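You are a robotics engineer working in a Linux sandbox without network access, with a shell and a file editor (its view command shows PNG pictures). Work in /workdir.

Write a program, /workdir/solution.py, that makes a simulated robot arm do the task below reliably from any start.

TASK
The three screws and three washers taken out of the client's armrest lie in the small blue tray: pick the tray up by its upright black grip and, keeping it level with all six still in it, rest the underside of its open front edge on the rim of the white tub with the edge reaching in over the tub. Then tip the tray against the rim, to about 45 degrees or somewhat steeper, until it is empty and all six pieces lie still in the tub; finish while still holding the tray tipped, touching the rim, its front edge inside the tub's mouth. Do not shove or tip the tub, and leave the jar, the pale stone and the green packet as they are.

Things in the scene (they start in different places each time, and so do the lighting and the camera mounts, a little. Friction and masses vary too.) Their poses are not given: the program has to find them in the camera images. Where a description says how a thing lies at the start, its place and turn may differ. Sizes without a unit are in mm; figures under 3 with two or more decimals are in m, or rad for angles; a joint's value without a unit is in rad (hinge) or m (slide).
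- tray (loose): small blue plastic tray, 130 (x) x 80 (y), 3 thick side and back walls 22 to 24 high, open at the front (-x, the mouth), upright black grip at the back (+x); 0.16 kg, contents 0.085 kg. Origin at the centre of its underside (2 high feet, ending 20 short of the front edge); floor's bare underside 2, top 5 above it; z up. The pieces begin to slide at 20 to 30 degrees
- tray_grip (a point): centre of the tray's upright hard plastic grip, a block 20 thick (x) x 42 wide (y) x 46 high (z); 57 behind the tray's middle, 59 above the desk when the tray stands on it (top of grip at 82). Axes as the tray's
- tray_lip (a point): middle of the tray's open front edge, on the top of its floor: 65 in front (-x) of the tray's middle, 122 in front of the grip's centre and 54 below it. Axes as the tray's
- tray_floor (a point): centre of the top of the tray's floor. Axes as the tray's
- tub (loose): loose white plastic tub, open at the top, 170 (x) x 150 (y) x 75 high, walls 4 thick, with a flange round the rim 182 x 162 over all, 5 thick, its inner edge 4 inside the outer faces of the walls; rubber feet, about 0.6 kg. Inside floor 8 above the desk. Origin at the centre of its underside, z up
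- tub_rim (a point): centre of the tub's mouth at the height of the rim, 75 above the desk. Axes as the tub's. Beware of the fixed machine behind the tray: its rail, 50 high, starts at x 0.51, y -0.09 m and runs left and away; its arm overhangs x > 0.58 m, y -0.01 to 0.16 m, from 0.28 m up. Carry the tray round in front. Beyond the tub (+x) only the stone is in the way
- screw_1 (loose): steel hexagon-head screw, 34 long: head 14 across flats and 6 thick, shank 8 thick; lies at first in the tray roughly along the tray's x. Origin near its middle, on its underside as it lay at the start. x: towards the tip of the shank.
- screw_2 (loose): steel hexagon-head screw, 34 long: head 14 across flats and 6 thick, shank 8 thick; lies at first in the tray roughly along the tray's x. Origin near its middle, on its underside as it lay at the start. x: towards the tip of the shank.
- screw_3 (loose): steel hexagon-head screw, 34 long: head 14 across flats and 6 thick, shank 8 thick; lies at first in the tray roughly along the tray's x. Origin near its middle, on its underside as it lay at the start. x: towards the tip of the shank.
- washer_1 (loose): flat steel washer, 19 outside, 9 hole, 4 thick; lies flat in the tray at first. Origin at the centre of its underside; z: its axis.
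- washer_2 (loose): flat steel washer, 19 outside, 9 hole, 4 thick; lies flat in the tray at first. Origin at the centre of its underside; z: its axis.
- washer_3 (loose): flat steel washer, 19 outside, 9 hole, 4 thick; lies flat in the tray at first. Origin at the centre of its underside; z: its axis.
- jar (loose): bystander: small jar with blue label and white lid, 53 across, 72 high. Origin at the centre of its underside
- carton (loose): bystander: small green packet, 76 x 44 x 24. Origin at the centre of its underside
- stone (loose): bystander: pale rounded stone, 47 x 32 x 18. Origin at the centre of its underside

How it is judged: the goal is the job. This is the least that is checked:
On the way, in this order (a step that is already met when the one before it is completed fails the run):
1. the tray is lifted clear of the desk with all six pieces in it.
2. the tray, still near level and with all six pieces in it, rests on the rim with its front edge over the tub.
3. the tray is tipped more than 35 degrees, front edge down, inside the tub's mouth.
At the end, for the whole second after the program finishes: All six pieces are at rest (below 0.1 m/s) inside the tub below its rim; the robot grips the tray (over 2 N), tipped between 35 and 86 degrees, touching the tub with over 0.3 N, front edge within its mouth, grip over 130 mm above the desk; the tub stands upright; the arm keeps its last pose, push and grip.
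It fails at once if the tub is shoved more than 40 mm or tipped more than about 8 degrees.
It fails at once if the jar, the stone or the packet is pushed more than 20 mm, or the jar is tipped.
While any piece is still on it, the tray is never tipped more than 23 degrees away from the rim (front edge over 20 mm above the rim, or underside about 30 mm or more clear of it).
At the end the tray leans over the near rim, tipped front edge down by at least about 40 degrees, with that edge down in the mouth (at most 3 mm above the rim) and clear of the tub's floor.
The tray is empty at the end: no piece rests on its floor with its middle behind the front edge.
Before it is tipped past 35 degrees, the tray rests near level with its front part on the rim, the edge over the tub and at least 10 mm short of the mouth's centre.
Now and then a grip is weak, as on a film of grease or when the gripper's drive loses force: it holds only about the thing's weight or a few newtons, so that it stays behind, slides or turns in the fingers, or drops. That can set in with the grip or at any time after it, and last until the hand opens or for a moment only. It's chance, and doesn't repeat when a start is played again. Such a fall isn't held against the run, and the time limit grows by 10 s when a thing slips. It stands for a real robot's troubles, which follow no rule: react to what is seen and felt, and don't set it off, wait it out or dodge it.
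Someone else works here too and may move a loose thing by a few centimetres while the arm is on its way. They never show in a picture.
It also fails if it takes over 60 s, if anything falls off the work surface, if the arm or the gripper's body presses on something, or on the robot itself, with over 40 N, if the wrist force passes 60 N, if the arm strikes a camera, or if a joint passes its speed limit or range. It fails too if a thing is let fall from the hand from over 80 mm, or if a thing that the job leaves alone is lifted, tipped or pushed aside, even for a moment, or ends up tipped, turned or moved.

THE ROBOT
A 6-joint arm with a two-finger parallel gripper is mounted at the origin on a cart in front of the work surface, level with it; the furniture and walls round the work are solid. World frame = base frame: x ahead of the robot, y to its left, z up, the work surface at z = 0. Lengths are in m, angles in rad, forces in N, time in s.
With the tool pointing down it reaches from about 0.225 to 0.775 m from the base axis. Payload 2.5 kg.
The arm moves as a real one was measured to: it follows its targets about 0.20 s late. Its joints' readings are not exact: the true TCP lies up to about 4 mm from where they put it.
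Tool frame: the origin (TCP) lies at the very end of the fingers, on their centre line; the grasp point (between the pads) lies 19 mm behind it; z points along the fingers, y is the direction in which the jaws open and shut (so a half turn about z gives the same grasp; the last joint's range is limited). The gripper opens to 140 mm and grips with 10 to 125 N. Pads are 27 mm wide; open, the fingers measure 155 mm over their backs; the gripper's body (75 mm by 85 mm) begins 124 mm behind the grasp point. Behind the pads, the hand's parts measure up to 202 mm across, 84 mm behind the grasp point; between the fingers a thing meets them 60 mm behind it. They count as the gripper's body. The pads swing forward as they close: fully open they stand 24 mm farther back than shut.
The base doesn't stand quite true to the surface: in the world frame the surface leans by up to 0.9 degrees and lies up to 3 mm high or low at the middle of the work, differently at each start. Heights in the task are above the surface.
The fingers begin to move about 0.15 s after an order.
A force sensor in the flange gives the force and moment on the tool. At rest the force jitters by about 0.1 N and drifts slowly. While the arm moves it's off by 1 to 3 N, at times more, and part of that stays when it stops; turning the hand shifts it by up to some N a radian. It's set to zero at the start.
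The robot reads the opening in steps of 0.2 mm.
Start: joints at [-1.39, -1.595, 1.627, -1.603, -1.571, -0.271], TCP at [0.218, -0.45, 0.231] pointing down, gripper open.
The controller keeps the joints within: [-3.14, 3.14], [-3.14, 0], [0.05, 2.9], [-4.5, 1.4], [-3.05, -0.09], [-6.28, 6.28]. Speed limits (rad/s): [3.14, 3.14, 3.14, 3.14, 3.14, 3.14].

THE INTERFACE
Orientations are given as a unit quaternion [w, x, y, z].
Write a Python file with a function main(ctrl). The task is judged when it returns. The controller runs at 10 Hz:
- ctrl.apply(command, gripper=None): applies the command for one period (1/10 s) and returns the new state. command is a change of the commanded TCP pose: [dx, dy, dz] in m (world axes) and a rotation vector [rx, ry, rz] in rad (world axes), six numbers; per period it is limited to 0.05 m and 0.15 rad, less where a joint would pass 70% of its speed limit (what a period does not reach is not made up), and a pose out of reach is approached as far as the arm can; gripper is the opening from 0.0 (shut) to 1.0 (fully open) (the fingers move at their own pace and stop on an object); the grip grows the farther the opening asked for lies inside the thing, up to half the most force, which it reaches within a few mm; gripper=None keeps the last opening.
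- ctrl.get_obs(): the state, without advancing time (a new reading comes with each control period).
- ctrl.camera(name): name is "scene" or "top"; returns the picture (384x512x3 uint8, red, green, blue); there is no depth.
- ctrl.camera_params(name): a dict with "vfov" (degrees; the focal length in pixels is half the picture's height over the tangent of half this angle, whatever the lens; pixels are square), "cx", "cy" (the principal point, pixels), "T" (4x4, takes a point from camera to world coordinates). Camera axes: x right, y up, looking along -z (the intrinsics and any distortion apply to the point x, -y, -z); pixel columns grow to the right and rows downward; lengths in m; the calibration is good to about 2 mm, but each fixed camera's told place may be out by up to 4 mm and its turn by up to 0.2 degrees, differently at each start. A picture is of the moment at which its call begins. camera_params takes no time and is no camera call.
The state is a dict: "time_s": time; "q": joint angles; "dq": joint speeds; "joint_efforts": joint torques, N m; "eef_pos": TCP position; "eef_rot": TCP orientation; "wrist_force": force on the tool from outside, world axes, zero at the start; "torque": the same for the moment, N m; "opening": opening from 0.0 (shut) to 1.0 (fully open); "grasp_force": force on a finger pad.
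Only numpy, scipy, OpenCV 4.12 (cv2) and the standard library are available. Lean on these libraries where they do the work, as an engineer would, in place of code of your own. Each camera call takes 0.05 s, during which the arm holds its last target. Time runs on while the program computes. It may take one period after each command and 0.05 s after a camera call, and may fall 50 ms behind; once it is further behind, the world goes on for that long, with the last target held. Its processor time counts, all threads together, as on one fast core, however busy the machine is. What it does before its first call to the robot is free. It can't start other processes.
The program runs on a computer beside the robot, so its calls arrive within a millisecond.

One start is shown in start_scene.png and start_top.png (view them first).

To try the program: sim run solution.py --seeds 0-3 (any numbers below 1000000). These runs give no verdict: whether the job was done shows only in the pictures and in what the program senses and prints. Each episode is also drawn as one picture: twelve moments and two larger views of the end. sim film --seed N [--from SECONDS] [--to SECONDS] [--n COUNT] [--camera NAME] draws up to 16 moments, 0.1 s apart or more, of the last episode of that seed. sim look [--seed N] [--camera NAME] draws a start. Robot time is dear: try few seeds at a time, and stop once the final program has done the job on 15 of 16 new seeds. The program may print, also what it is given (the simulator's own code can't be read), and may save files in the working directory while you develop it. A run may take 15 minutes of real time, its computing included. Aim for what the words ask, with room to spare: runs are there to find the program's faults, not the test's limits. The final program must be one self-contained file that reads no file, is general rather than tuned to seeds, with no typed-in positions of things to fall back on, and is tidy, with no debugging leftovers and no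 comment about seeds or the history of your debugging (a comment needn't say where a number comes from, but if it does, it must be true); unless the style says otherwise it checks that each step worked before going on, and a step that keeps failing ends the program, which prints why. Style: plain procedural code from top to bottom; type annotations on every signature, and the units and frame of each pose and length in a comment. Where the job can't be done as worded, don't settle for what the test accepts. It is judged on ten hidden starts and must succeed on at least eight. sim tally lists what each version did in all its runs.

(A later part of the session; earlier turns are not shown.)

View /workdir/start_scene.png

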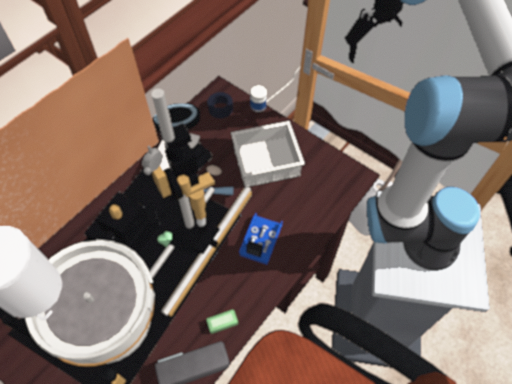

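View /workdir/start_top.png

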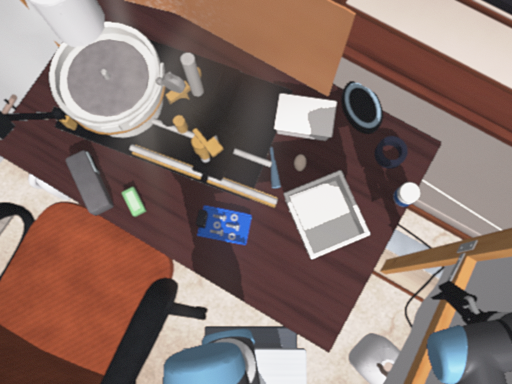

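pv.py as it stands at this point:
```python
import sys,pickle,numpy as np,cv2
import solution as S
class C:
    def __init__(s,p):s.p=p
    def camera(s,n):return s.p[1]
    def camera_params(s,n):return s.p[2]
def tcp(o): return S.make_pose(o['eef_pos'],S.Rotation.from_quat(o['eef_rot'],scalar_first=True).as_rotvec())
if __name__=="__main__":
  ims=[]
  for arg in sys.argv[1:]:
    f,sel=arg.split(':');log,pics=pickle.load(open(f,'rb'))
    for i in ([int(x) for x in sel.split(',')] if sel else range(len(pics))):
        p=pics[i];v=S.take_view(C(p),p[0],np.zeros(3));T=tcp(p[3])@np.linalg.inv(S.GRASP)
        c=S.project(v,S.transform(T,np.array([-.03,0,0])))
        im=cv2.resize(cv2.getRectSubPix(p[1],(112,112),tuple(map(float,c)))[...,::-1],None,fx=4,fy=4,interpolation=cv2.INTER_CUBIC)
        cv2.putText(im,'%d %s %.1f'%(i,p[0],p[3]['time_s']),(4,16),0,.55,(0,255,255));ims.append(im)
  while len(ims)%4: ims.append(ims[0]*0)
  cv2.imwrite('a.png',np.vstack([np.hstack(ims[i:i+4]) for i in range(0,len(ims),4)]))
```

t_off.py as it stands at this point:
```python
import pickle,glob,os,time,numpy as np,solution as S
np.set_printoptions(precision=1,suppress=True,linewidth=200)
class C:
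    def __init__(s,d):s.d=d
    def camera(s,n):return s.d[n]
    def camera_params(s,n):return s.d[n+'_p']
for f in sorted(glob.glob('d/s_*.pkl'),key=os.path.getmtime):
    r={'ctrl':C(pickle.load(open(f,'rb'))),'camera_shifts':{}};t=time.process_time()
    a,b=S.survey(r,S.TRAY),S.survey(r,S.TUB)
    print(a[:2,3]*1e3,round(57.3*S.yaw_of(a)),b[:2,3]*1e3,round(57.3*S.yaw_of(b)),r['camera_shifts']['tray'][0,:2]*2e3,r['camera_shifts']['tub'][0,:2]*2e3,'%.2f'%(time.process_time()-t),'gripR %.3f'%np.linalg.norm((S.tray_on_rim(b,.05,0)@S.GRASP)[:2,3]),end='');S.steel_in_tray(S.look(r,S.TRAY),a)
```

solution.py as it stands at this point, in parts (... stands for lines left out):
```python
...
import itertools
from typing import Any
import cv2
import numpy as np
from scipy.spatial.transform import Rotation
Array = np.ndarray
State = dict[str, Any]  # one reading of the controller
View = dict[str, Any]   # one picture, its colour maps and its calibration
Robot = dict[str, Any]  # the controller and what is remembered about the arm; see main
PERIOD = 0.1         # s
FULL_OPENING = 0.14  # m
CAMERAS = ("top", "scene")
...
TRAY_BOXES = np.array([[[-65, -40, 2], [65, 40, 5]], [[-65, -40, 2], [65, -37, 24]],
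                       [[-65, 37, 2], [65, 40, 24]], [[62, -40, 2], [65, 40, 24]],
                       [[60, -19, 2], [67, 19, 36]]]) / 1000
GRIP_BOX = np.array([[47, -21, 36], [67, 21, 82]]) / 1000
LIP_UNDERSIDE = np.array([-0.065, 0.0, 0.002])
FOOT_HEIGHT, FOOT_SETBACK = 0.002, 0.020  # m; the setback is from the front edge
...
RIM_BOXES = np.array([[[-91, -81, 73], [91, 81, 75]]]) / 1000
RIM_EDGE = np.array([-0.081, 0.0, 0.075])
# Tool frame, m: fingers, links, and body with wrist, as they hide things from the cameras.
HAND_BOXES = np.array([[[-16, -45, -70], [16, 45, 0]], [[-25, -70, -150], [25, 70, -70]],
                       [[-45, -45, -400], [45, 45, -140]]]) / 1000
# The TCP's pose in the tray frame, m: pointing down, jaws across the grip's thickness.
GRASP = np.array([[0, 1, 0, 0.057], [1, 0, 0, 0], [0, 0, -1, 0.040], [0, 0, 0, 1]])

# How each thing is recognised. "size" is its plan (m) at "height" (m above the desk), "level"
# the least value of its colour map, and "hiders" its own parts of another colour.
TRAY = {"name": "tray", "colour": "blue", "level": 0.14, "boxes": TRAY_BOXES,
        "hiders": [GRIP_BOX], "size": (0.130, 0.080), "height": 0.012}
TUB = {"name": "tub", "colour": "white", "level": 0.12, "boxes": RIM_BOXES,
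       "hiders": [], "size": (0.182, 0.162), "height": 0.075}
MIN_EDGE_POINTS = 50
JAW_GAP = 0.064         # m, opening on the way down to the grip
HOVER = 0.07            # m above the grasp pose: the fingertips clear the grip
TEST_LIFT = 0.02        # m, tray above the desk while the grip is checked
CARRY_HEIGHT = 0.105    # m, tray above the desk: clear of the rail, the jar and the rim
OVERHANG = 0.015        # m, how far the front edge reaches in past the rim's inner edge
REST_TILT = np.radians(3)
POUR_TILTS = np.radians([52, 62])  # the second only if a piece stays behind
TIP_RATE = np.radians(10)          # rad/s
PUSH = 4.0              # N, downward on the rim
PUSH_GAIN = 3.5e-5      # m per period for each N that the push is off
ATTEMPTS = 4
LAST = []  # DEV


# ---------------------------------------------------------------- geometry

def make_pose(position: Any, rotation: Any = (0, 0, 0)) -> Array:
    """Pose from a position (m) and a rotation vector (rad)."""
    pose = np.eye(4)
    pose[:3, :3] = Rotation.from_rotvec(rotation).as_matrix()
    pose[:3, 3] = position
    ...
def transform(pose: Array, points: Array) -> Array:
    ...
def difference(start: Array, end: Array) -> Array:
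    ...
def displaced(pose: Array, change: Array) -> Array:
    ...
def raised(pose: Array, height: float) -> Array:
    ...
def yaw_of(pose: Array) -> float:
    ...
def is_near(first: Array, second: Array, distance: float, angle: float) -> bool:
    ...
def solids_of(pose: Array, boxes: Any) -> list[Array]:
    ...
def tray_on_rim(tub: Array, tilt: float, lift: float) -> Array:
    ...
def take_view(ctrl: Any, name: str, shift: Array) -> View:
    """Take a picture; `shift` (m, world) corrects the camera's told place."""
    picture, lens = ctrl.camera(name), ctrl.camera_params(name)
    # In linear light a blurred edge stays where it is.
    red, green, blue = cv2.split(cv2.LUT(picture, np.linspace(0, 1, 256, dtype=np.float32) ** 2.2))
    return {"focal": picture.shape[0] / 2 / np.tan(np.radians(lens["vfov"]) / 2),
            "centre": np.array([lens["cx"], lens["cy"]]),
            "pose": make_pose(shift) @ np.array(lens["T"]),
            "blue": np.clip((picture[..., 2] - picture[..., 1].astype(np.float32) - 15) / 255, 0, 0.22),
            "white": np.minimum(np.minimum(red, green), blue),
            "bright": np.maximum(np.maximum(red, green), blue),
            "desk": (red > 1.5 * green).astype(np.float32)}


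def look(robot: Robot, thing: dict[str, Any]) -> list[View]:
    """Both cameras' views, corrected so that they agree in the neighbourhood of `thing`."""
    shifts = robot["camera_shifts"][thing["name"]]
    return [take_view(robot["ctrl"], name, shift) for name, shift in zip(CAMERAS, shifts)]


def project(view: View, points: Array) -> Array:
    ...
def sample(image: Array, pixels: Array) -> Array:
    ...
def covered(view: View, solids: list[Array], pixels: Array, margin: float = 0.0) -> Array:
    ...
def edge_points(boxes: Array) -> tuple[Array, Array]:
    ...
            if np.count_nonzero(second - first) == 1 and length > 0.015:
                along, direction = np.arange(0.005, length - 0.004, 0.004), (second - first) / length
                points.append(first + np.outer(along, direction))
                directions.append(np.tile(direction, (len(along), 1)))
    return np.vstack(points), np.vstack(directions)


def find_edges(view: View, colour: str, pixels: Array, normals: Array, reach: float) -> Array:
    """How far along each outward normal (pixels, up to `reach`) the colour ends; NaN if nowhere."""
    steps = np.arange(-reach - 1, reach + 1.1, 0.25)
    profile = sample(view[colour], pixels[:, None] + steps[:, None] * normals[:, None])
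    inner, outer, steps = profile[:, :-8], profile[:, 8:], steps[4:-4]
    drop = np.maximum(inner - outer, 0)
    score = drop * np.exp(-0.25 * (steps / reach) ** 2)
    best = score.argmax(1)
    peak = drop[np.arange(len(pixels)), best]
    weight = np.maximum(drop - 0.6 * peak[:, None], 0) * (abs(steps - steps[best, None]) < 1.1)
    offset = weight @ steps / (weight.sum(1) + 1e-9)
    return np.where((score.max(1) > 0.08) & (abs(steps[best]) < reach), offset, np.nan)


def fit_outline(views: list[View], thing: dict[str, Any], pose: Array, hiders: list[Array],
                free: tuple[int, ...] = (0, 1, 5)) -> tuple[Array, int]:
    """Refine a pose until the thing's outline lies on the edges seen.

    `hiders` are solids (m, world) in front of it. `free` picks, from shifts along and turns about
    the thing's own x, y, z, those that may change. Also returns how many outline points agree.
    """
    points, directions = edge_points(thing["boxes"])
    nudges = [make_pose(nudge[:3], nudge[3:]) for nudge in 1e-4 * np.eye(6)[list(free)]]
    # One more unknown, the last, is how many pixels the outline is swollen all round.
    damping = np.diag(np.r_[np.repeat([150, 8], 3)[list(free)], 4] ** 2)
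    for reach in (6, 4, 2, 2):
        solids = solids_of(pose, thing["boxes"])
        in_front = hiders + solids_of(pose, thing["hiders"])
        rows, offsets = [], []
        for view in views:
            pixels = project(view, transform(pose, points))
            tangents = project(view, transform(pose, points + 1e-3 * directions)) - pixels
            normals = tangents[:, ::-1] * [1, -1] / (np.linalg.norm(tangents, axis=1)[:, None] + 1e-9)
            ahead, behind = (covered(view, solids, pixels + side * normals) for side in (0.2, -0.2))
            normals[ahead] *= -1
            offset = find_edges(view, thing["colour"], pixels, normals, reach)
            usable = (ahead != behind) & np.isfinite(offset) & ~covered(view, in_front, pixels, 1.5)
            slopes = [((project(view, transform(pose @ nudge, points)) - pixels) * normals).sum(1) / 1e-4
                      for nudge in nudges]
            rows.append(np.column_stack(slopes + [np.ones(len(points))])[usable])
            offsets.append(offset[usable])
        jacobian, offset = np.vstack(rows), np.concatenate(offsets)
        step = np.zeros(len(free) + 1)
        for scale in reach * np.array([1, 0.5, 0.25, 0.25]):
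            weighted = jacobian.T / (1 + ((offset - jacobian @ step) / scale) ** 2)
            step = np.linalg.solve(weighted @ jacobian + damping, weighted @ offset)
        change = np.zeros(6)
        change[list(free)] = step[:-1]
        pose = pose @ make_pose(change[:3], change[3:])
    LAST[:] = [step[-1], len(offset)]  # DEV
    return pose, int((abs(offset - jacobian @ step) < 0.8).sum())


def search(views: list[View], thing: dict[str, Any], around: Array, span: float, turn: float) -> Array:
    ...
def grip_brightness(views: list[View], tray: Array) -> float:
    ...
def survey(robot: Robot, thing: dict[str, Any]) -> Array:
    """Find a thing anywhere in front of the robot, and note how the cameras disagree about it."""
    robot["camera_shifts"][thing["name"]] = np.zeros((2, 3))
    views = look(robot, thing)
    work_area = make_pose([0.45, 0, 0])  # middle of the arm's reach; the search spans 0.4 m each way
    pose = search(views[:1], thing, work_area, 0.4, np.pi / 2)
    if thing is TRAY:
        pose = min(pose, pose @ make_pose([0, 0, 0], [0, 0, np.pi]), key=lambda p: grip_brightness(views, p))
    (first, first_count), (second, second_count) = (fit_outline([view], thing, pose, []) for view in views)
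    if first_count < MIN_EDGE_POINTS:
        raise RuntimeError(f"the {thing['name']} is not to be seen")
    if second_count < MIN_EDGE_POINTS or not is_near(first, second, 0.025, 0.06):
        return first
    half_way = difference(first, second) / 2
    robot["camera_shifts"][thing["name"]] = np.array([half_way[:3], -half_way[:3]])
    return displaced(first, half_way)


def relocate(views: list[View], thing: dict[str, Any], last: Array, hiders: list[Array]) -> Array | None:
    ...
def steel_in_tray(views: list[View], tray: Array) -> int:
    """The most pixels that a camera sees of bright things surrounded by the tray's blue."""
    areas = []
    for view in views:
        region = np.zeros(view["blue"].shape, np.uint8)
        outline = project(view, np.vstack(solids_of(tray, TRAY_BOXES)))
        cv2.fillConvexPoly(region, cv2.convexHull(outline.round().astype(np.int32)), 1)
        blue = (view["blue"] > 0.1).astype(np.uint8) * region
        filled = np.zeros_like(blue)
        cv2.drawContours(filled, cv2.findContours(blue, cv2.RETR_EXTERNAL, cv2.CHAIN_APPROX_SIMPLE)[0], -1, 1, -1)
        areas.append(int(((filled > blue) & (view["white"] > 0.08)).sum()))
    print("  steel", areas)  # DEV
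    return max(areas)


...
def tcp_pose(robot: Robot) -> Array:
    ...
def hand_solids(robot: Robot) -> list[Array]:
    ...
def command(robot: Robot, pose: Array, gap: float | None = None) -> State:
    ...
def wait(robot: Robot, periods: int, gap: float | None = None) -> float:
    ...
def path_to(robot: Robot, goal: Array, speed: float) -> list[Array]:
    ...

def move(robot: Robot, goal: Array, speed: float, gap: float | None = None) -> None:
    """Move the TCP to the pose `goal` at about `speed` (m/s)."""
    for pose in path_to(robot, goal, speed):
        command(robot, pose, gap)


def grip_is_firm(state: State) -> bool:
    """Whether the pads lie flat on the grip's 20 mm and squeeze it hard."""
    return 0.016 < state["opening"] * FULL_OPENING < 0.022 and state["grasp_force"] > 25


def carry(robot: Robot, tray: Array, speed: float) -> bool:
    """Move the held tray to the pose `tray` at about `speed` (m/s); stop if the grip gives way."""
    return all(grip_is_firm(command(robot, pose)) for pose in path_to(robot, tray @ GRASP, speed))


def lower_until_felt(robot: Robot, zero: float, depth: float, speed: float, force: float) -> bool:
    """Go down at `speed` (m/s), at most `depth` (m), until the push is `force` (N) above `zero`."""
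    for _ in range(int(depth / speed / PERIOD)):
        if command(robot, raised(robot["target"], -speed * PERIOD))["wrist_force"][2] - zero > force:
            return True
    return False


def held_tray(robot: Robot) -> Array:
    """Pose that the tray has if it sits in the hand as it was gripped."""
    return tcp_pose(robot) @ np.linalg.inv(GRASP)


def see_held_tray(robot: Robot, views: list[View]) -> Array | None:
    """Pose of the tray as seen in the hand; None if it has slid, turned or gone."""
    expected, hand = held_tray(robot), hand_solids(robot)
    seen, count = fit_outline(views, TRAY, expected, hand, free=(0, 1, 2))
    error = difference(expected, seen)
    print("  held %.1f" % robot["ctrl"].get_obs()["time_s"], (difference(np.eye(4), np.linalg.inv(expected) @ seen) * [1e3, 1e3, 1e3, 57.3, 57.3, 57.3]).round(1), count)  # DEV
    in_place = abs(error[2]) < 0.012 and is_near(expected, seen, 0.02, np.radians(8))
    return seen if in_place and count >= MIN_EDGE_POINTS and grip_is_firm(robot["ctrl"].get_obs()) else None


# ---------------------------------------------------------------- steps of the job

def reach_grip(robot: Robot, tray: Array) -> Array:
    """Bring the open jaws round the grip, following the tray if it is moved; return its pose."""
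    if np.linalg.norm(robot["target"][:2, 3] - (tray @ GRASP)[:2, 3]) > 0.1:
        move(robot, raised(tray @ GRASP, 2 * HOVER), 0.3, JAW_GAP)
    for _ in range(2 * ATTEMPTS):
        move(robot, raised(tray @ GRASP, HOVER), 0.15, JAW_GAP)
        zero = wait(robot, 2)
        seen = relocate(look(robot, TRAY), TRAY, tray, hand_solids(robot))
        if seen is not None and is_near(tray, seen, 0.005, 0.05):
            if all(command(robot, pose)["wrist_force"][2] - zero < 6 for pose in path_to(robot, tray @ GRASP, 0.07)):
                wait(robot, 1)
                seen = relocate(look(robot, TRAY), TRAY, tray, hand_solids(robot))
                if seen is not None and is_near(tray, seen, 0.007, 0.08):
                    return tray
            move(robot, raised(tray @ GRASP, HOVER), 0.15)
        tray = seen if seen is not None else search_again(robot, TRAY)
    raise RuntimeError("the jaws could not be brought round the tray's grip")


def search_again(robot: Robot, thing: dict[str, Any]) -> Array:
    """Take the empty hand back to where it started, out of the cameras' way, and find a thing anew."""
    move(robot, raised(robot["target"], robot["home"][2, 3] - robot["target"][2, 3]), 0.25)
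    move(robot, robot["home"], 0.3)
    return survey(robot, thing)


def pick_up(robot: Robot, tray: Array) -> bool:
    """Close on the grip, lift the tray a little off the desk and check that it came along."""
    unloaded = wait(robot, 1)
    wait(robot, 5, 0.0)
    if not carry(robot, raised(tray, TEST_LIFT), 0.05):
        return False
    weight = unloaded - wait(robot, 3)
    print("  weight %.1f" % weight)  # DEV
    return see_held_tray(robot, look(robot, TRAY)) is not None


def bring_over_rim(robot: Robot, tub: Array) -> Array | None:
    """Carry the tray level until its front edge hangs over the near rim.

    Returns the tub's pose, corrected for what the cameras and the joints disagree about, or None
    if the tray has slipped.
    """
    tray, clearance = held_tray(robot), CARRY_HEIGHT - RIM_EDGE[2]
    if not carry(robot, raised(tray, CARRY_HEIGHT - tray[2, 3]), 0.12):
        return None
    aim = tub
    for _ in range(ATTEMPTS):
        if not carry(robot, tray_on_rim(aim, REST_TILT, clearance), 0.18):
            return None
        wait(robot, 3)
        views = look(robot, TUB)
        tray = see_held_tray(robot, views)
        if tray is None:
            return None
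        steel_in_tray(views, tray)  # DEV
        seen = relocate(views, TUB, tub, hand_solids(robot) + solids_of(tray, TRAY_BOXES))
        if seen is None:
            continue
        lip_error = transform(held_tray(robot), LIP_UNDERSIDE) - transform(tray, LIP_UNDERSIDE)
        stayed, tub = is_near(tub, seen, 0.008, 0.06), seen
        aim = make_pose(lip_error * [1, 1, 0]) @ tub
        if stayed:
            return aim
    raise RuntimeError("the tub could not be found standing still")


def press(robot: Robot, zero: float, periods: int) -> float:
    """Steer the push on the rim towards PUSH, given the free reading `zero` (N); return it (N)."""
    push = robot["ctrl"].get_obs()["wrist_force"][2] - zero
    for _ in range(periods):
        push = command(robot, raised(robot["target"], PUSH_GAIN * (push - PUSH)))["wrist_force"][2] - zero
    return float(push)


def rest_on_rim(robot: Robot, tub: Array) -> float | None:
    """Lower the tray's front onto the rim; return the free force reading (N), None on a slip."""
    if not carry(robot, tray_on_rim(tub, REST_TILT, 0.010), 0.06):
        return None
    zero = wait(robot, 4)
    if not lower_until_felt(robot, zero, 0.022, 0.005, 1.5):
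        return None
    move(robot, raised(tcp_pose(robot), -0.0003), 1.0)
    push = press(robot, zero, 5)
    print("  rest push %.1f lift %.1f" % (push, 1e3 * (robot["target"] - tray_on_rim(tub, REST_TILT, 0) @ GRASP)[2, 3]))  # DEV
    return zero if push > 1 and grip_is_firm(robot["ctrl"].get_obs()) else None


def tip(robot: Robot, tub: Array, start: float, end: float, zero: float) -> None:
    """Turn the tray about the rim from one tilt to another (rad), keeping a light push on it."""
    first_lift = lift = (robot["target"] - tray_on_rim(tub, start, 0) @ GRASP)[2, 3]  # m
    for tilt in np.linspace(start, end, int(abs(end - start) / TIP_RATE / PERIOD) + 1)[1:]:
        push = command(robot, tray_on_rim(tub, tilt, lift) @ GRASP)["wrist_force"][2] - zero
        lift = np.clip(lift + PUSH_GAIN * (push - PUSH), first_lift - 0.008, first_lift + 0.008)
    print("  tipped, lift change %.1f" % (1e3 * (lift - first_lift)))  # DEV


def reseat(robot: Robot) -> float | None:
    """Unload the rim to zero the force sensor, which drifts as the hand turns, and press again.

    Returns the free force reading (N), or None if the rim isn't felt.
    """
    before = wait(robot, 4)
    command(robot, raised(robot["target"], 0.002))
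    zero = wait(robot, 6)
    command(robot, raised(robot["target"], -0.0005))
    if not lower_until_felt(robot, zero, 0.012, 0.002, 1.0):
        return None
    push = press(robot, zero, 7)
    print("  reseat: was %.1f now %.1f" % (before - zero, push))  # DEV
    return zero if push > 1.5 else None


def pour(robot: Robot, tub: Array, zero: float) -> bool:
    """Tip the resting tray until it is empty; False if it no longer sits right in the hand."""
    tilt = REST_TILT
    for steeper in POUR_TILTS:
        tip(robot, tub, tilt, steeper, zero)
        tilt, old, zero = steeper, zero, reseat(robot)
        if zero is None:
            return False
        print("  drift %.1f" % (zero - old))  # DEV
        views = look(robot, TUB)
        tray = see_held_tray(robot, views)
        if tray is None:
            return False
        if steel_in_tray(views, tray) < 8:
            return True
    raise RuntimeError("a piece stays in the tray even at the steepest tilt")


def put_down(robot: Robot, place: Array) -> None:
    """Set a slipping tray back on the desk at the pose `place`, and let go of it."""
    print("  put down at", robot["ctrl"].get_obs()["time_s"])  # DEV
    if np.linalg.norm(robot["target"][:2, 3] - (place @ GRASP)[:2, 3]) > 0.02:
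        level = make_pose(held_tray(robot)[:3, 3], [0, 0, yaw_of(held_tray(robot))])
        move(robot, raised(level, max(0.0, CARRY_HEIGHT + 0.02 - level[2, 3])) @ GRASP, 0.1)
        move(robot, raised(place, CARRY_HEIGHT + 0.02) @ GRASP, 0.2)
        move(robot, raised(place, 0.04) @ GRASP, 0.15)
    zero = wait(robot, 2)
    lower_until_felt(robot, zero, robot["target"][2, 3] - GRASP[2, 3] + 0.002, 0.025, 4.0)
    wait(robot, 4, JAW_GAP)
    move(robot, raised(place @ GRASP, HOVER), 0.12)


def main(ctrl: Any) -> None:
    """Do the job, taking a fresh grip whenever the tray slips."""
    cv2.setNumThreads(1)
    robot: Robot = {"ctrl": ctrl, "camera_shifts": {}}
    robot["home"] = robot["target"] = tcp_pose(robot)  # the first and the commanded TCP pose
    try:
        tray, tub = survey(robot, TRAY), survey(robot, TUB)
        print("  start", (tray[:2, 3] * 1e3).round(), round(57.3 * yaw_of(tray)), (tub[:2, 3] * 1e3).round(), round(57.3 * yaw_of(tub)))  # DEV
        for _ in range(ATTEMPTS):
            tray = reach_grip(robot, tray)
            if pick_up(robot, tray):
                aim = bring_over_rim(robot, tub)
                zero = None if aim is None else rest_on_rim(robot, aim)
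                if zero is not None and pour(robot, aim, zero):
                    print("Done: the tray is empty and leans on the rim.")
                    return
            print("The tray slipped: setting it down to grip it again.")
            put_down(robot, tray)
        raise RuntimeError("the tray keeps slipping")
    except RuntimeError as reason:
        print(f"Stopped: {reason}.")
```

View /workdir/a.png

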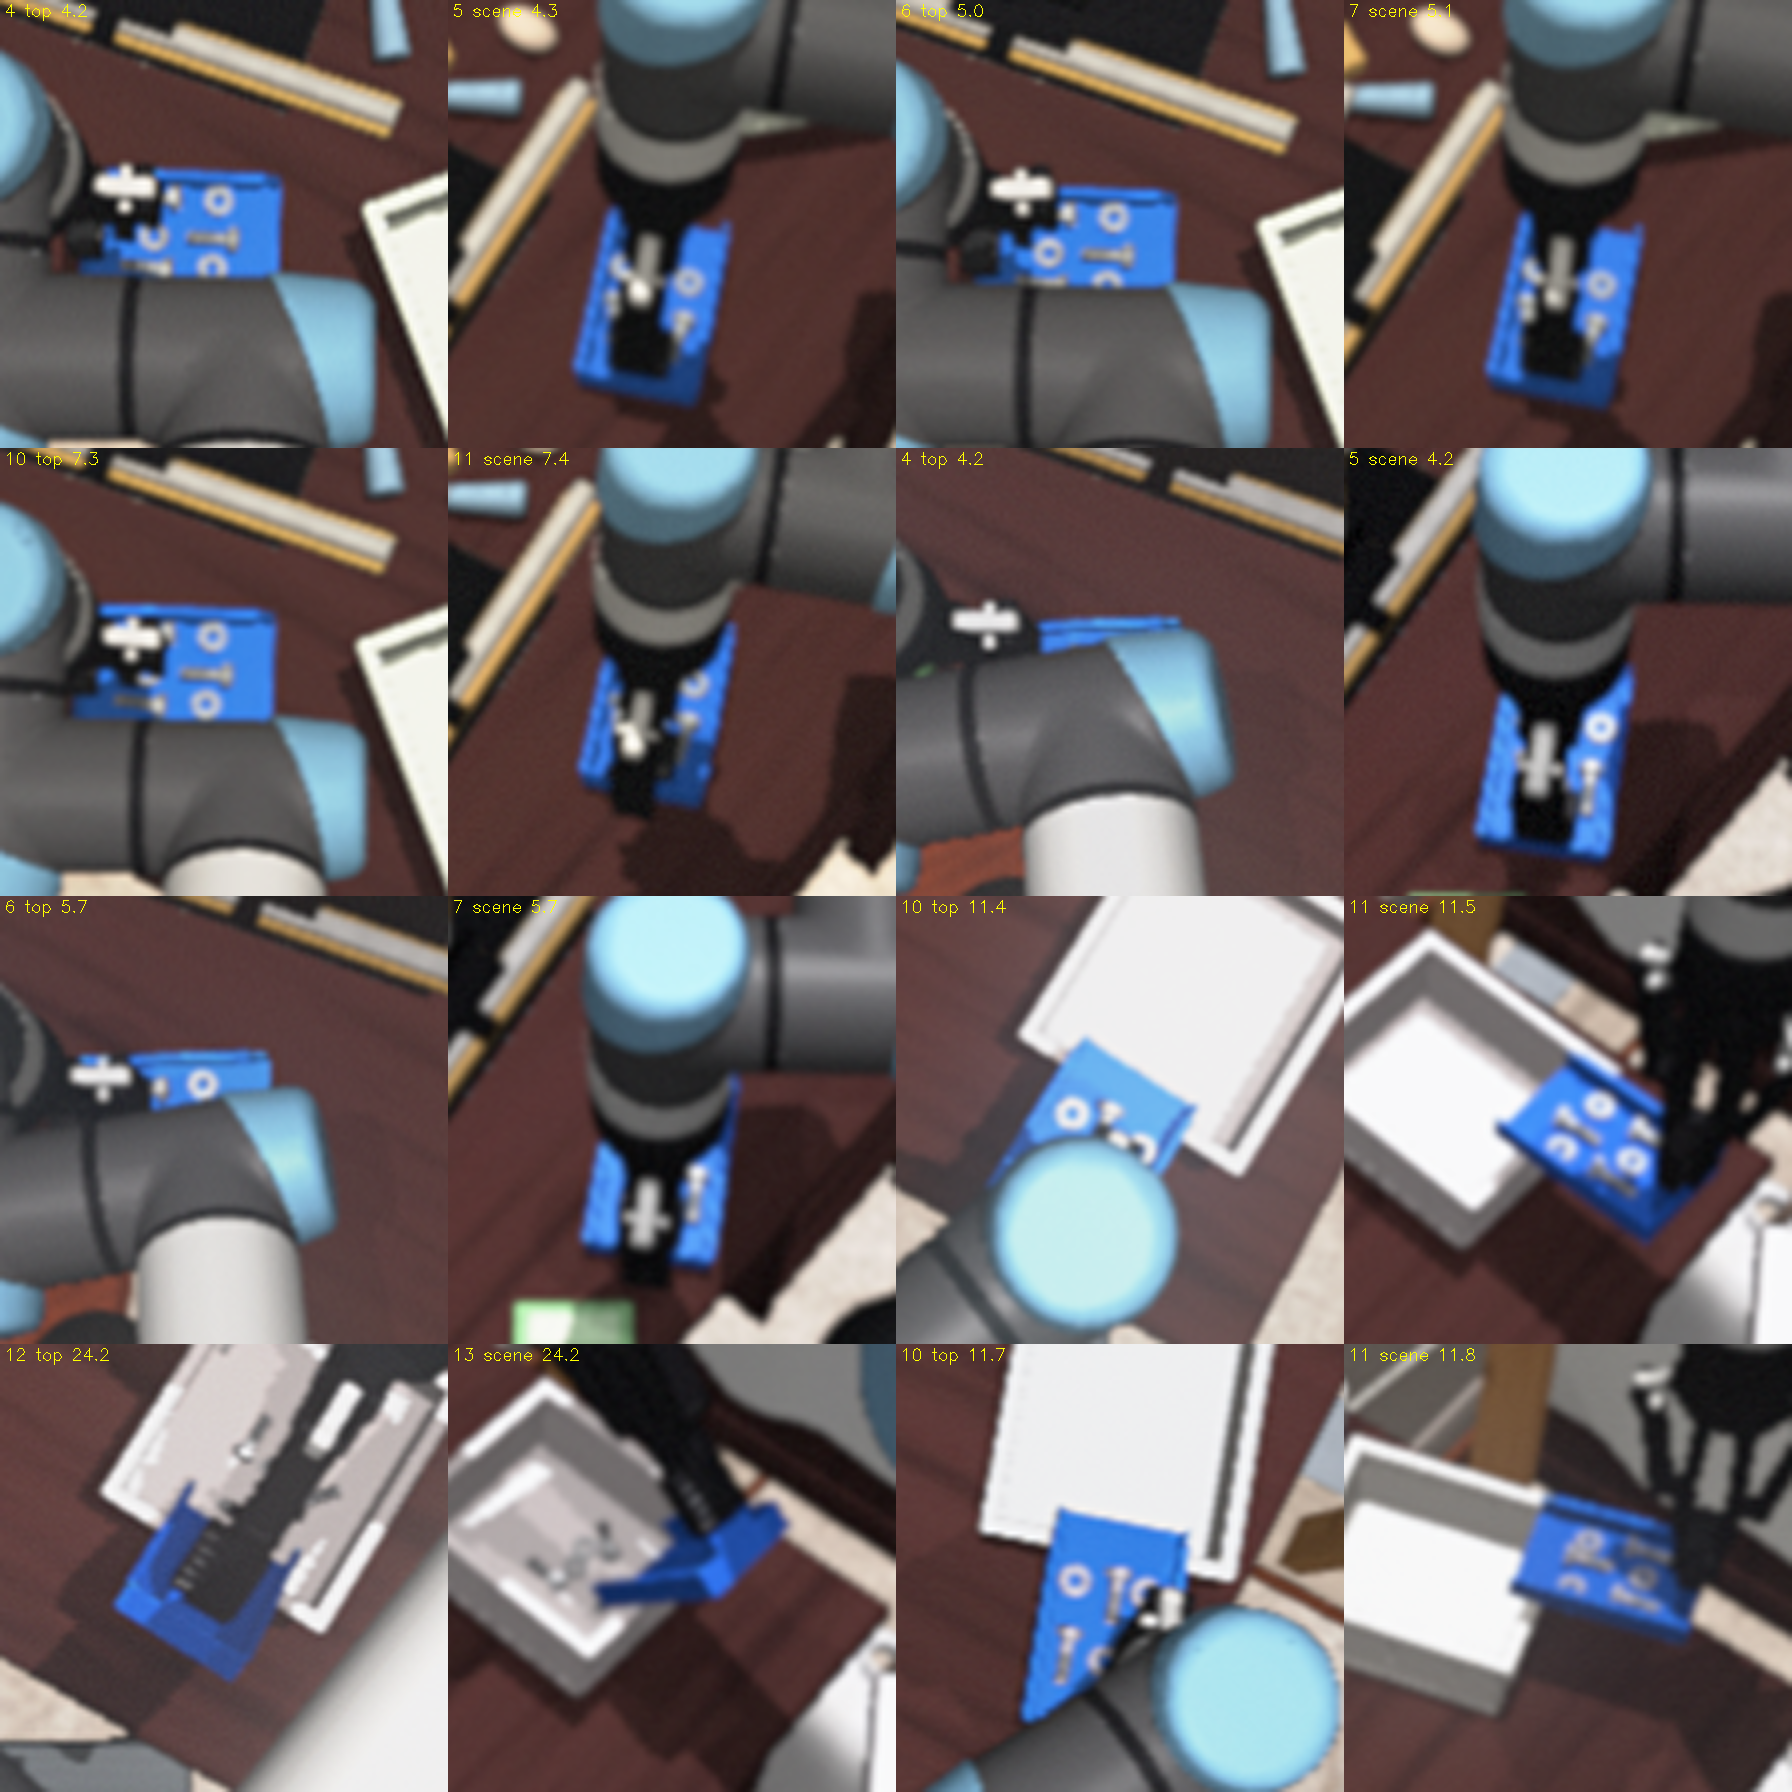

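```bash
cd /workdir; python3 - <<'E'
s=open('solution.py').read()
def rep(a,b):
    global s
    assert s.count(a)==1,(a,s.count(a)); s=s.replace(a,b)
a=s.index("# How each thing is recognised");b=s.index("# ---------------------------------------------------------------- geometry")
s=s[:a]+'''# How each thing is recognised. "size" is its plan (m) at "height" (m above the desk), "level" the
# least value of its "colour" map, "hiders" its own parts of another colour, and "backdrop" the
# map that must show just outside a true edge of it (None: anything may).
TRAY = {"name": "tray", "colour": "blue", "level": 0.14, "boxes": TRAY_BOXES, "hiders": [GRIP_BOX],
        "size": (0.130, 0.080), "height": 0.012, "backdrop": "desk"}
TRAY_AT_TUB = TRAY | {"backdrop": None}
TUB = {"name": "tub", "colour": "white", "level": 0.12, "boxes": RIM_BOXES, "hiders": [],
       "size": (0.182, 0.162), "height": 0.075, "backdrop": None}
MIN_EDGE_POINTS = 30
MAX_STEEL_PIXELS = 8    # in an empty tray

JAW_GAP = 0.064         # m, opening on the way down to the grip
HOVER = 0.07            # m above the grasp pose: the fingertips clear the grip
TEST_LIFT = 0.02        # m, tray above the desk while the grip is checked
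CARRY_HEIGHT = 0.105    # m, tray above the desk: clear of the rail, the jar and the rim
OVERHANG = 0.015        # m along the tray, from the rim's inner edge to the tray's front edge
REST_TILT = np.radians(3)
CHECK_TILT = np.radians(17)        # the pieces don't slide yet
POUR_TILTS = np.radians([50, 58])  # the second only if a piece stays behind
TIP_RATE = np.radians(10)          # rad/s
PUSH = 4.0              # N, downward on the rim
PUSH_GAIN = 3.5e-5      # m per period for each N that the push is off
ATTEMPTS = 4
LAST = []  # DEV


'''+s[b:]
rep('''    # In linear light a blurred edge stays where it is.
    red, green, blue = cv2.split(cv2.LUT(picture, np.linspace(0, 1, 256, dtype=np.float32) ** 2.2))
''','''    red, green, blue = cv2.split(picture.astype(np.float32) / 255)
''')
a=s.index('            "blue": np.clip');b=s.index("def look(")
s=s[:a]+'''            # Clipped, so that lit and shaded blue count the same.
            "blue": np.clip(blue - green - 0.06, 0, 0.22),
            # In linear light, where the blurred edge of a bright thing stays in its place.
            "white": np.minimum(np.minimum(red, green), blue) ** 2.2,
            "bright": np.maximum(np.maximum(red, green), blue),
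            "desk": (red > np.maximum(1.13 * green, green + 0.03)).astype(np.float32)}


'''+s[b:]
rep('''def find_edges(view: View, colour: str, pixels: Array, normals: Array, reach: float) -> Array:
    """How far along each outward normal (pixels, up to `reach`) the colour ends; NaN if nowhere."""''','''def find_edges(view: View, thing: dict[str, Any], pixels: Array, normals: Array, reach: float) -> Array:
    """How far along each outward normal (pixels, up to `reach`) the thing ends; NaN if nowhere."""''')
rep("sample(view[colour], pixels[:, None] + steps","sample(view[thing[\"colour\"]], pixels[:, None] + steps")
rep('''    return np.where((score.max(1) > 0.08) & (abs(steps[best]) < reach), offset, np.nan)''','''    found = (score.max(1) > 0.08) & (abs(steps[best]) < reach)
    if thing["backdrop"]:
        beyond = pixels + (offset[:, None] + 2) * normals
        found &= sample(view[thing["backdrop"]], beyond[None])[0] > 0.5
    return np.where(found, offset, np.nan)''')
rep('find_edges(view, thing["colour"], pixels','find_edges(view, thing, pixels')
rep('(view["white"] > 0.08)','(view["white"] > 0.06)')
a=s.index("def grip_is_firm")
s=s[:a]+'''def grip_is_firm(state: State) -> bool:
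    """Whether the pads lie flat on the grip and squeeze it hard."""
    return 0.016 < state["opening"] * FULL_OPENING < 0.022 and state["grasp_force"] > 25


def grip_holds(state: State) -> bool:
    """Whether the grip is still about upright between the pads, however weakly they squeeze."""
    return 0.016 < state["opening"] * FULL_OPENING < 0.025 and state["grasp_force"] > 2.5


def carry(robot: Robot, tray: Array, speed: float) -> bool:
    """Move the held tray to the pose `tray` at about `speed` (m/s); stop if the grip gives way."""
    return all(grip_is_firm(command(robot, pose)) for pose in path_to(robot, tray @ GRASP, speed))


def stop(robot: Robot, gap: float | None = None) -> None:
    """Take back the part of the motion that the arm has yet to make; jaws to `gap` (m) if given."""
    command(robot, raised(robot["target"], tcp_pose(robot)[2, 3] - robot["target"][2, 3]), gap)


def lower_until_felt(robot: Robot, zero: float, depth: float, speed: float) -> bool:
    """Go down at `speed` (m/s), at most `depth` (m), until the upward force rises over `zero` (N)."""
    for _ in range(int(depth / speed / PERIOD)):
        if command(robot, raised(robot["target"], -speed * PERIOD))["wrist_force"][2] - zero > 1.3:
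            return True
    return False


def press(robot: Robot, zero: float, periods: int) -> float:
    """Steer the push on the rim towards PUSH, given the free reading `zero` (N); return it (N)."""
    push = PUSH
    for _ in range(periods):
        push = command(robot, raised(robot["target"], PUSH_GAIN * (push - PUSH)))["wrist_force"][2] - zero
    return float(push)


def held_tray(robot: Robot) -> Array:
    """Pose that the tray has if it sits in the hand as it was gripped."""
    return tcp_pose(robot) @ np.linalg.inv(GRASP)


def see_held_tray(robot: Robot, views: list[View], thing: dict[str, Any]) -> Array | None:
    """Pose of the tray as seen in the hand, where it may have slid; None if it isn't there."""
    expected, hiders = held_tray(robot), [] if thing["backdrop"] else hand_solids(robot)
    guesses = (expected, expected @ make_pose([0, 0, -0.025]))
    seen, count = max((fit_outline(views, thing, guess, hiders, free=(0, 1, 2)) for guess in guesses),
                      key=lambda fit: fit[1])
    print("  held %.1f" % robot["ctrl"].get_obs()["time_s"], ((np.linalg.inv(expected) @ seen)[:3, 3] * 1e3).round(1), count)  # DEV
    return seen if count >= MIN_EDGE_POINTS else None


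def see_tray_and_tub(robot: Robot, tub: Array) -> tuple[list[View], Array, Array] | None:
    """Views, tray pose and tub pose with the tray at the tub; None if the tray has been lost.

    Both poses share the cameras' errors, so that one is known well relative to the other.
    """
    for _ in range(ATTEMPTS):
        views = look(robot, TUB)
        tray = see_held_tray(robot, views, TRAY_AT_TUB)
        if tray is None or not grip_holds(robot["ctrl"].get_obs()):
            return None
        seen = relocate(views, TUB, tub, hand_solids(robot) + solids_of(tray, TRAY_BOXES))
        if seen is not None:
            return views, tray, seen
    raise RuntimeError("the tub is no longer to be seen")


def overhang_error(tray: Array, tub: Array) -> Array:
    """Shift (m, along the tray's x and y) that would put the tray's front in its place on the rim."""
    rim = transform(np.linalg.inv(tray) @ tub, RIM_EDGE)
    print("  overhang %.1f lateral %.1f gap %.1f" % (1e3 * (rim[0] + .065), 1e3 * rim[1], 2 - 1e3 * rim[2]))  # DEV
    return (rim - LIP_UNDERSIDE - [OVERHANG, 0, 0])[:2]


# ---------------------------------------------------------------- steps of the job

def search_again(robot: Robot) -> Array:
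    """Take the empty hand back to where it started, out of the cameras' way; return the tray's pose."""
    move(robot, raised(robot["target"], robot["home"][2, 3] - robot["target"][2, 3]), 0.25)
    move(robot, robot["home"], 0.3)
    return survey(robot, TRAY)


def reach_grip(robot: Robot, tray: Array) -> Array:
    """Bring the open jaws round the grip, following the tray if it is moved; return its pose."""
    for _ in range(2 * ATTEMPTS):
        if np.linalg.norm(robot["target"][:2, 3] - (tray @ GRASP)[:2, 3]) > 0.1:
            move(robot, raised(tray @ GRASP, 2 * HOVER), 0.3, JAW_GAP)
        move(robot, raised(tray @ GRASP, HOVER), 0.15, JAW_GAP)
        zero = wait(robot, 2)
        seen = relocate(look(robot, TRAY), TRAY, tray, [])
        if seen is not None and is_near(tray, seen, 0.005, 0.05):
            descent = path_to(robot, tray @ GRASP, 0.07)
            if all(command(robot, pose)["wrist_force"][2] - zero < 6 for pose in descent):
                wait(robot, 1)
                seen = relocate(look(robot, TRAY), TRAY, tray, [])
                if seen is not None and is_near(tray, seen, 0.007, 0.08):
                    return tray
            stop(robot)
            move(robot, raised(tray @ GRASP, HOVER), 0.15)
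        tray = search_again(robot) if seen is None else seen
    raise RuntimeError("the jaws could not be brought round the tray's grip")


def pick_up(robot: Robot, tray: Array) -> bool:
    """Close on the grip, lift the tray a little off the desk and check that it came along."""
    unloaded = wait(robot, 1)
    wait(robot, 5, 0.0)
    before = see_held_tray(robot, look(robot, TRAY), TRAY)
    if not carry(robot, raised(tray, TEST_LIFT), 0.05):
        return False
    weight = unloaded - wait(robot, 3)  # N
    print("  weight %.1f" % weight)  # DEV
    after = see_held_tray(robot, look(robot, TRAY), TRAY)
    lagged = before is not None and after is not None and after[2, 3] - before[2, 3] < TEST_LIFT / 2
    return weight > 1.0 and not lagged


def rest_on_rim(robot: Robot, tub: Array) -> float | None:
    """Carry the tray level to the near rim and lower its front part onto it.

    Returns the force reading (N, upward) from just before the touch, or None if the tray slipped.
    """
    aim, clearance = tub, CARRY_HEIGHT - RIM_EDGE[2]  # aim: the tub's pose as the arm must take it
    for _ in range(ATTEMPTS):
        rise = max(0.0, CARRY_HEIGHT + aim[2, 3] - held_tray(robot)[2, 3])
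        if rise > 0.01 and not carry(robot, raised(robot["target"] @ np.linalg.inv(GRASP), rise), 0.12):
            return None
        if not carry(robot, tray_on_rim(aim, REST_TILT, clearance), 0.18):
            return None
        wait(robot, 3)
        sight = see_tray_and_tub(robot, tub)
        if sight is None:
            return None
        views, tray, seen = sight
        steel_in_tray(views, tray)  # DEV
        offset = held_tray(robot)[:3, 3] - tray[:3, 3]  # m, world
        if offset[2] > 0.02:
            return None
        moved, tub, aim = not is_near(tub, seen, 0.008, 0.06), seen, make_pose(offset) @ seen
        if moved:
            continue
        if not carry(robot, tray_on_rim(aim, REST_TILT, 0.012), 0.05):
            return None
        zero = wait(robot, 4)
        felt = lower_until_felt(robot, zero, 0.024, 0.005)
        stop(robot)
        push = press(robot, zero, 6) if felt else 0.0
        print("  rest push %.1f lift %.1f" % (push, 1e3 * (robot["target"] - tray_on_rim(aim, REST_TILT, 0) @ GRASP)[2, 3]))  # DEV
        sight = see_tray_and_tub(robot, tub)
        if sight is None:
            return None
        if push > 1.0 and (abs(overhang_error(*sight[1:])) < [0.006, 0.015]).all():
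            return zero
    raise RuntimeError("the tray's front could not be rested on the rim")


def tip(robot: Robot, start: float, end: float, zero: float) -> None:
    """Turn the resting tray about the rim from one tilt to another (rad), pushing lightly on it."""
    tub = robot["target"] @ np.linalg.inv(tray_on_rim(np.eye(4), start, 0) @ GRASP)  # as it is felt
    lift = 0.0  # m
    for tilt in np.linspace(start, end, int((end - start) / TIP_RATE / PERIOD) + 1)[1:]:
        push = command(robot, tray_on_rim(tub, tilt, lift) @ GRASP)["wrist_force"][2] - zero
        lift = np.clip(lift + PUSH_GAIN * (push - PUSH), -0.008, 0.008)
    print("  tipped, lift change %.1f" % (1e3 * lift))  # DEV


def reseat(robot: Robot, tub: Array) -> tuple[float, bool] | None:
    """Ease off the rim, correct the overhang if need be, and press on the rim again.

    The force sensor drifts as the hand turns, so only a fresh zero shows that the tray really
    leans on the rim. Returns that zero (N, upward) and whether the tray looks empty, or None if
    the tray has slipped.
    """
    before = wait(robot, 3)  # DEV
    for _ in range(ATTEMPTS):
        command(robot, raised(robot["target"], 0.002))
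        wait(robot, 2)
        sight = see_tray_and_tub(robot, tub)
        if sight is None:
            return None
        views, tray, tub = sight
        error = overhang_error(tray, tub)[0]
        if abs(error) > 0.006:
            move(robot, raised(robot["target"], 0.003), 0.05)
            move(robot, robot["target"] @ make_pose([0, error, 0]), 0.03)  # tool y is tray x
            continue
        zero = wait(robot, 3)
        felt = lower_until_felt(robot, zero, 0.02, 0.003)
        push = press(robot, zero, 7) if felt else 0.0
        print("  reseat: was %.1f now %.1f zero %.1f" % (before - zero, push, zero))  # DEV
        if push > 1.5:
            return zero, steel_in_tray(views, tray) <= MAX_STEEL_PIXELS
    raise RuntimeError("the tipped tray could not be leant on the rim")


def pour(robot: Robot, tub: Array, zero: float) -> bool:
    """Tip the resting tray until it is empty and leave it leaning; False if it slipped."""
    tilts = [REST_TILT, CHECK_TILT, *POUR_TILTS]
    for start, end in itertools.pairwise(tilts):
        tip(robot, start, end, zero)
        seated = reseat(robot, tub)
        if seated is None:
            return False
        zero, empty = seated
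        if end > CHECK_TILT and empty:
            return grip_holds(robot["ctrl"].get_obs())
    raise RuntimeError("a piece stays in the tray even at the steepest tilt")


def put_down(robot: Robot, place: Array) -> Array:
    """Set a slipping tray back on the desk at the pose `place` and let go; return where it is."""
    print("  put down at", robot["ctrl"].get_obs()["time_s"])  # DEV
    high = CARRY_HEIGHT + 0.03  # m, with room for a tray that hangs low
    if np.linalg.norm(robot["target"][:2, 3] - (place @ GRASP)[:2, 3]) > 0.02:
        tray = held_tray(robot)
        lip = transform(tray, LIP_UNDERSIDE)
        level = make_pose([*lip[:2], high], [0, 0, yaw_of(tray)]) @ make_pose(-LIP_UNDERSIDE)
        route = [level, raised(place, high)]
    else:
        route = []
    if route or held_tray(robot)[2, 3] > 0.045:
        route.append(raised(place, 0.045))
    for tray in route:
        for pose in path_to(robot, tray @ GRASP, 0.16):
            if command(robot, pose)["opening"] * FULL_OPENING < 0.005:
                print("The tray has fallen: looking for it.")
                return search_again(robot)
    wait(robot, 2)
    seen = see_held_tray(robot, look(robot, TRAY), TRAY)
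    if seen is not None and seen[2, 3] > 0.015:
        move(robot, raised(robot["target"], 0.012 - seen[2, 3]), 0.05)
    lower_until_felt(robot, wait(robot, 3), held_tray(robot)[2, 3], 0.008)
    stop(robot, JAW_GAP)
    wait(robot, 3)
    move(robot, raised(place @ GRASP, HOVER), 0.12)
    return place


def main(ctrl: Any) -> None:
    """Do the job, taking a fresh grip whenever the tray slips."""
    cv2.setNumThreads(1)
    robot: Robot = {"ctrl": ctrl, "camera_shifts": {}}
    robot["home"] = robot["target"] = tcp_pose(robot)  # the first and the commanded TCP pose
    try:
        tray, tub = survey(robot, TRAY), survey(robot, TUB)
        print("  start", (tray[:2, 3] * 1e3).round(), round(57.3 * yaw_of(tray)), (tub[:2, 3] * 1e3).round(), round(57.3 * yaw_of(tub)))  # DEV
        for _ in range(ATTEMPTS):
            tray = reach_grip(robot, tray)
            zero = rest_on_rim(robot, tub) if pick_up(robot, tray) else None
            if zero is not None and pour(robot, tub, zero):
                print("Done: the tray is empty and leans on the rim.")
                return
            print("The tray slipped: setting it down to grip it again.")
            tray = put_down(robot, tray)
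        raise RuntimeError("the tray keeps slipping")
    except RuntimeError as reason:
        print(f"Stopped: {reason}.")
'''
open('solution.py','w').write(s)
E
cat > t_rep.py <<'E'
import sys,pickle,glob,numpy as np,cv2,solution as S
from pv import tcp
np.set_printoptions(precision=1,suppress=True,linewidth=200)
class C:
    def __init__(s,p):s.p=p;s.i=0
    def camera(s,n):return s.p[s.i+(n=='scene')][1]
    def camera_params(s,n):return s.p[s.i+(n=='scene')][2]
    def get_obs(s):return s.p[s.i][3]
for f in sys.argv[1:]:
    log,pics=pickle.load(open(f,'rb'));c=C(pics);r={'ctrl':c,'camera_shifts':{}}
    a,b=S.survey(r,S.TRAY),S.survey(r,S.TUB);print(f)
    for i in range(4,min(len(pics),20),2):
        c.i=i;o=pics[i][3]
        if o['grasp_force']<1: S.relocate(S.look(r,S.TRAY),S.TRAY,a,[]); S.relocate(S.look(r,S.TRAY),S.TRAY,a@S.make_pose([.03,-.025,0],[0,0,.3]),[]) if i==4 else 0
        elif o['eef_pos'][1]>-.05: S.see_held_tray(r,S.look(r,S.TRAY),S.TRAY)
        else:
            x=S.see_tray_and_tub(r,b)
            if x:S.overhang_error(*x[1:]);S.steel_in_tray(*x[:2])
E
OMP_NUM_THREADS=1 python3 t_off.py;OMP_NUM_THREADS=1 python3 t_rep.py d/r_*.pkl | tr '\n' '|' | sed 's/d\/r_/\n\n/g; s/  */ /g; s/ 0\. 0\. 0\. / /g'
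```

```text
[454.4  63.3] 88 [ 407.4 -162. ] 20 [ 3.8 -4.6] [ 6.4 -1. ] 0.30 gripR 0.323  steel [199, 167]
[452.2 131.7] 122 [ 563.7 -242.2] -7 [-9.7 -2.9] [-9.2  2. ] 0.29 gripR 0.438  steel [232, 205]
[452.3  25.3] 71 [ 420.2 -237.4] -13 [-4.1  5.5] [-2.8 10.7] 0.28 gripR 0.309  steel [227, 151]
[468.9 162.5] 73 [ 455.2 -211.8] 17 [2.5 0.7] [3.2 4. ] 0.25 gripR 0.384  steel [198, 128]
[447.5 168.3] 72 [ 546.5 -260.9] -20 [ 2.8 -4.2] [6.2 0.7] 0.25 gripR 0.421  steel [198, 132]
[465.3 167.3] 99 [ 449.4 -256.9] -13 [ 4.9 -5.5] [ 4.5 -6. ] 0.27 gripR 0.344  steel [194, 167]
[459.9  88.5] 95 [ 411.  -160.5] 7 [ 5.6 -2.6] [ 2.5 -0.9] 0.32 gripR 0.292  steel [202, 165]
[440.9 105.5] 119 [ 554.3 -252.4] -3 [-3.5 -2.6] [-4.7  3.3] 0.20 gripR 0.441  steel [202, 118]
[461.8  61.2] 85 [ 441.9 -162. ] 3 [ 4.7 -3.1] [ 6.  -0.1] 0.21 gripR 0.308  steel [214, 101]
[481.  133.2] 116 [ 507.3 -270.1] 7 [-6.5  0.4] [-6.4  3.8] 0.22 gripR 0.437  steel [215, 187]
[452.2 148.4] 107 [ 525.4 -215.9] 2 [ 0.1 -1.9] [-0.1  1.3] 0.22 gripR 0.405  steel [167, 203]
[459.7 142. ] 80 [ 453.2 -294.4] -28 [1.5 1.6] [2.4 0.6] 0.21 gripR 0.356  steel [232, 201]
[467.5  60.9] 84 [ 382.2 -231.3] -10 [-1.8 -7.4] [ 0.6 -5. ] 0.21 gripR 0.281  steel [219, 173]
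[437.  186.6] 60 [ 402.6 -208.4] -20 [-5.4 -2.8] [-4.  -0.2] 0.21 gripR 0.270  steel [225, 237]
[485.8 197.5] 127 [ 485.1 -230.5] 7 [ 3.8 -2.9] [ 3.5 -0.7] 0.21 gripR 0.392  steel [197, 137]
[453.6 162.1] 92 [ 390.1 -196.1] -33 [-3.7 -3.2] [-1.2  4. ] 0.22 gripR 0.253  steel [226, 328]


2661069.pkl| relocate tray [0. 0.4 0.7] 161| relocate tray [ -2.2 -38.6 -16.5] 161| relocate tray [0.3 0.3 0.8] 165| held 7.4 [ 1.1 -0.8 1.4] 161| held 12.1 [-0.9 -4. -0.5] 186| relocate tub [ 0.2 -0.1 -0. ] 429| overhang 14.1 lateral 4.6 gap 31.0| steel [84, 0]| held 23.7 [ 2.4 -1.8 0.9] 63| relocate tub [-0.5 0.1 -0.2] 262| overhang 13.2 lateral -3.0 gap 2.0| steel [0, 0]|

2674077.pkl| relocate tray [-0.1 0.1 -0.4] 156| relocate tray [-27.9 -27.4 -17.6] 158| relocate tray [ 0.3 0.6 -0.7] 168| held 7.7 [-2.5 0.4 3.7] 149| held 11.9 [ 1.7 -3.9 2.7] 216| relocate tub [ 0.1 -0. -0. ] 470| overhang 11.6 lateral 4.2 gap 34.2| steel [99, 203]| held 24.1 [ 3.5 -0.1 1.2] 189| relocate tub [ 0.1 0.1 -0.1] 289| overhang 14.6 lateral -4.3 gap 1.3| steel [0, 0]|

2695679.pkl| relocate tray [-0.4 0. -0.3] 161| relocate tray [-30. -25.4 -17.5] 161| relocate tray [ 0.6 -0.1 -0.2] 177| held 7.6 [-1. 0.6 6.5] 189| held 11.9 [ 6.1 -6. -1.4] 191| relocate tub [-0. -0. 0.] 330| overhang 7.0 lateral 6.4 gap 30.0| steel [43, 135]| held 22.8 [ 2.6 -2.4 -6.3] 271| relocate tub [-0. 0. -0.] 279| overhang 15.6 lateral -3.7 gap -0.8| steel [0, 0]|

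2742491.pkl| relocate tray [ 0.6 -0.6 0.2] 186| relocate tray [-23.5 -31.3 -17. ] 186| relocate tray [ 0.3 -0.3 0.4] 186| held 7.4 [ 0.4 -0.8 1.7] 191| held 11.4 [ 7.2 -8.3 10.1] 137| relocate tub [ 0.1 -0.1 0.1] 394| overhang 6.4 lateral 7.5 gap 41.7| steel [51, 150]| held 24.2 [10.3 -7.9 4.3] 264| relocate tub [-0.2 0. 0.1] 295| overhang 15.5 lateral -2.0 gap 5.3| steel [0, 0]|

2793210.pkl| relocate tray [ 0.4 2.3 -0.4] 116| relocate tray [-32.4 -18.9 -17.5] 116| relocate tray [ 1.2 2.2 -0.4] 129| held 7.8 [ -9.1 -3.8 -22.6] 128| held 12.6 [0.9 0.3 4.4] 197| relocate tub [ 0. -0. -0.] 477| overhang 12.6 lateral 0.0 gap 35.9| steel [72, 107]| held 24.7 [4.6 3.6 3.2] 120| relocate tub [-0.1 0.3 0.2] 270| overhang 15.2 lateral -3.6 gap 0.3| steel [0, 0]|

2807717.pkl| relocate tray [-0.3 0.5 -0.1] 177| relocate tray [-33.6 -20. -17.3] 177| relocate tray [ 0.1 0.8 -0.1] 165| held 7.8 [ 2.7 -0.1 -2.1] 188| held 11.8 [ 2.7 -10. -0.2] 244| relocate tub [ 0. -0. -0.1] 455| overhang 10.7 lateral 10.2 gap 31.3| steel [45, 136]| held 22.4 [ 1.9 -8. -3.4] 189| relocate tub [0.1 0.2 0. ] 283| overhang 13.9 lateral -2.4 gap -0.4| steel [0, 0]|

2980294.pkl| relocate tray [ 0.6 -0.2 0. ] 259| relocate tray [ -5.1 -38.9 -17.2] 259| held 6.3 [-1. -0.5 -2.8] 261| held 7.5 [-1.1 -0.7 -3.3] 260| held 11.6 [ 5. -5.5 6.7] 170| relocate tub [ 0.1 0. -0. ] 385| overhang 8.6 lateral 5.6 gap 28.4| steel [33, 73]| held 16.4 [ 4.9 -5.7 6.8] 166| relocate tub [ 0.1 0. -0. ] 383| overhang 10.0 lateral 5.5 gap 5.1| steel [34, 72]| held 23.5 [ 2.5 -1.9 3.2] 195| relocate tub [-0.2 0. -0.2] 260| overhang 15.8 lateral 1.6 gap 1.0| steel [0, 0]|

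3137238.pkl| relocate tray [-1.3 -0.7 0.7] 220| relocate tray [-21.4 -34.2 -16.5] 220| relocate tray [-1. -0.7 0.7] 206| held 7.2 [-3.5 0.2 10.5] 208| held 11.7 [ 6. -5.9 17.5] 239| relocate tub [-0.1 0.1 -0.2] 456| overhang 7.2 lateral 3.7 gap 49.2| steel [117, 123]| relocate tray [ 0. -6.6 0.9] 209| relocate tray [-0.1 -6.6 0.9] 218| relocate tray [ 0.2 -6.5 0.9] 214| held 23.5 [-2.7 -0.2 5.7] 226|

3168878.pkl| relocate tray [ 0.8 0.2 -1.4] 244| relocate tray [-25.5 -28.7 -18.6] 244| relocate tray [ 0.7 0.3 -1.4] 239| relocate tray [ 0.8 0.2 -1.4] 243| relocate tray [ 0.6 0.2 -1.3] 236| held 9.1 [1.1 0.7 2.3] 244| held 13.3 [-0.8 -6.8 3.1] 201| relocate tub [ 0.1 0. -0.1] 462| overhang 14.4 lateral 6.9 gap 34.6| steel [166, 174]| held 24.9 [-1.1 -2.5 1.6] 103| relocate tub [-0.1 -0.1 0.1] 202| overhang 16.5 lateral -4.2 gap 0.2| steel [0, 0]|
```

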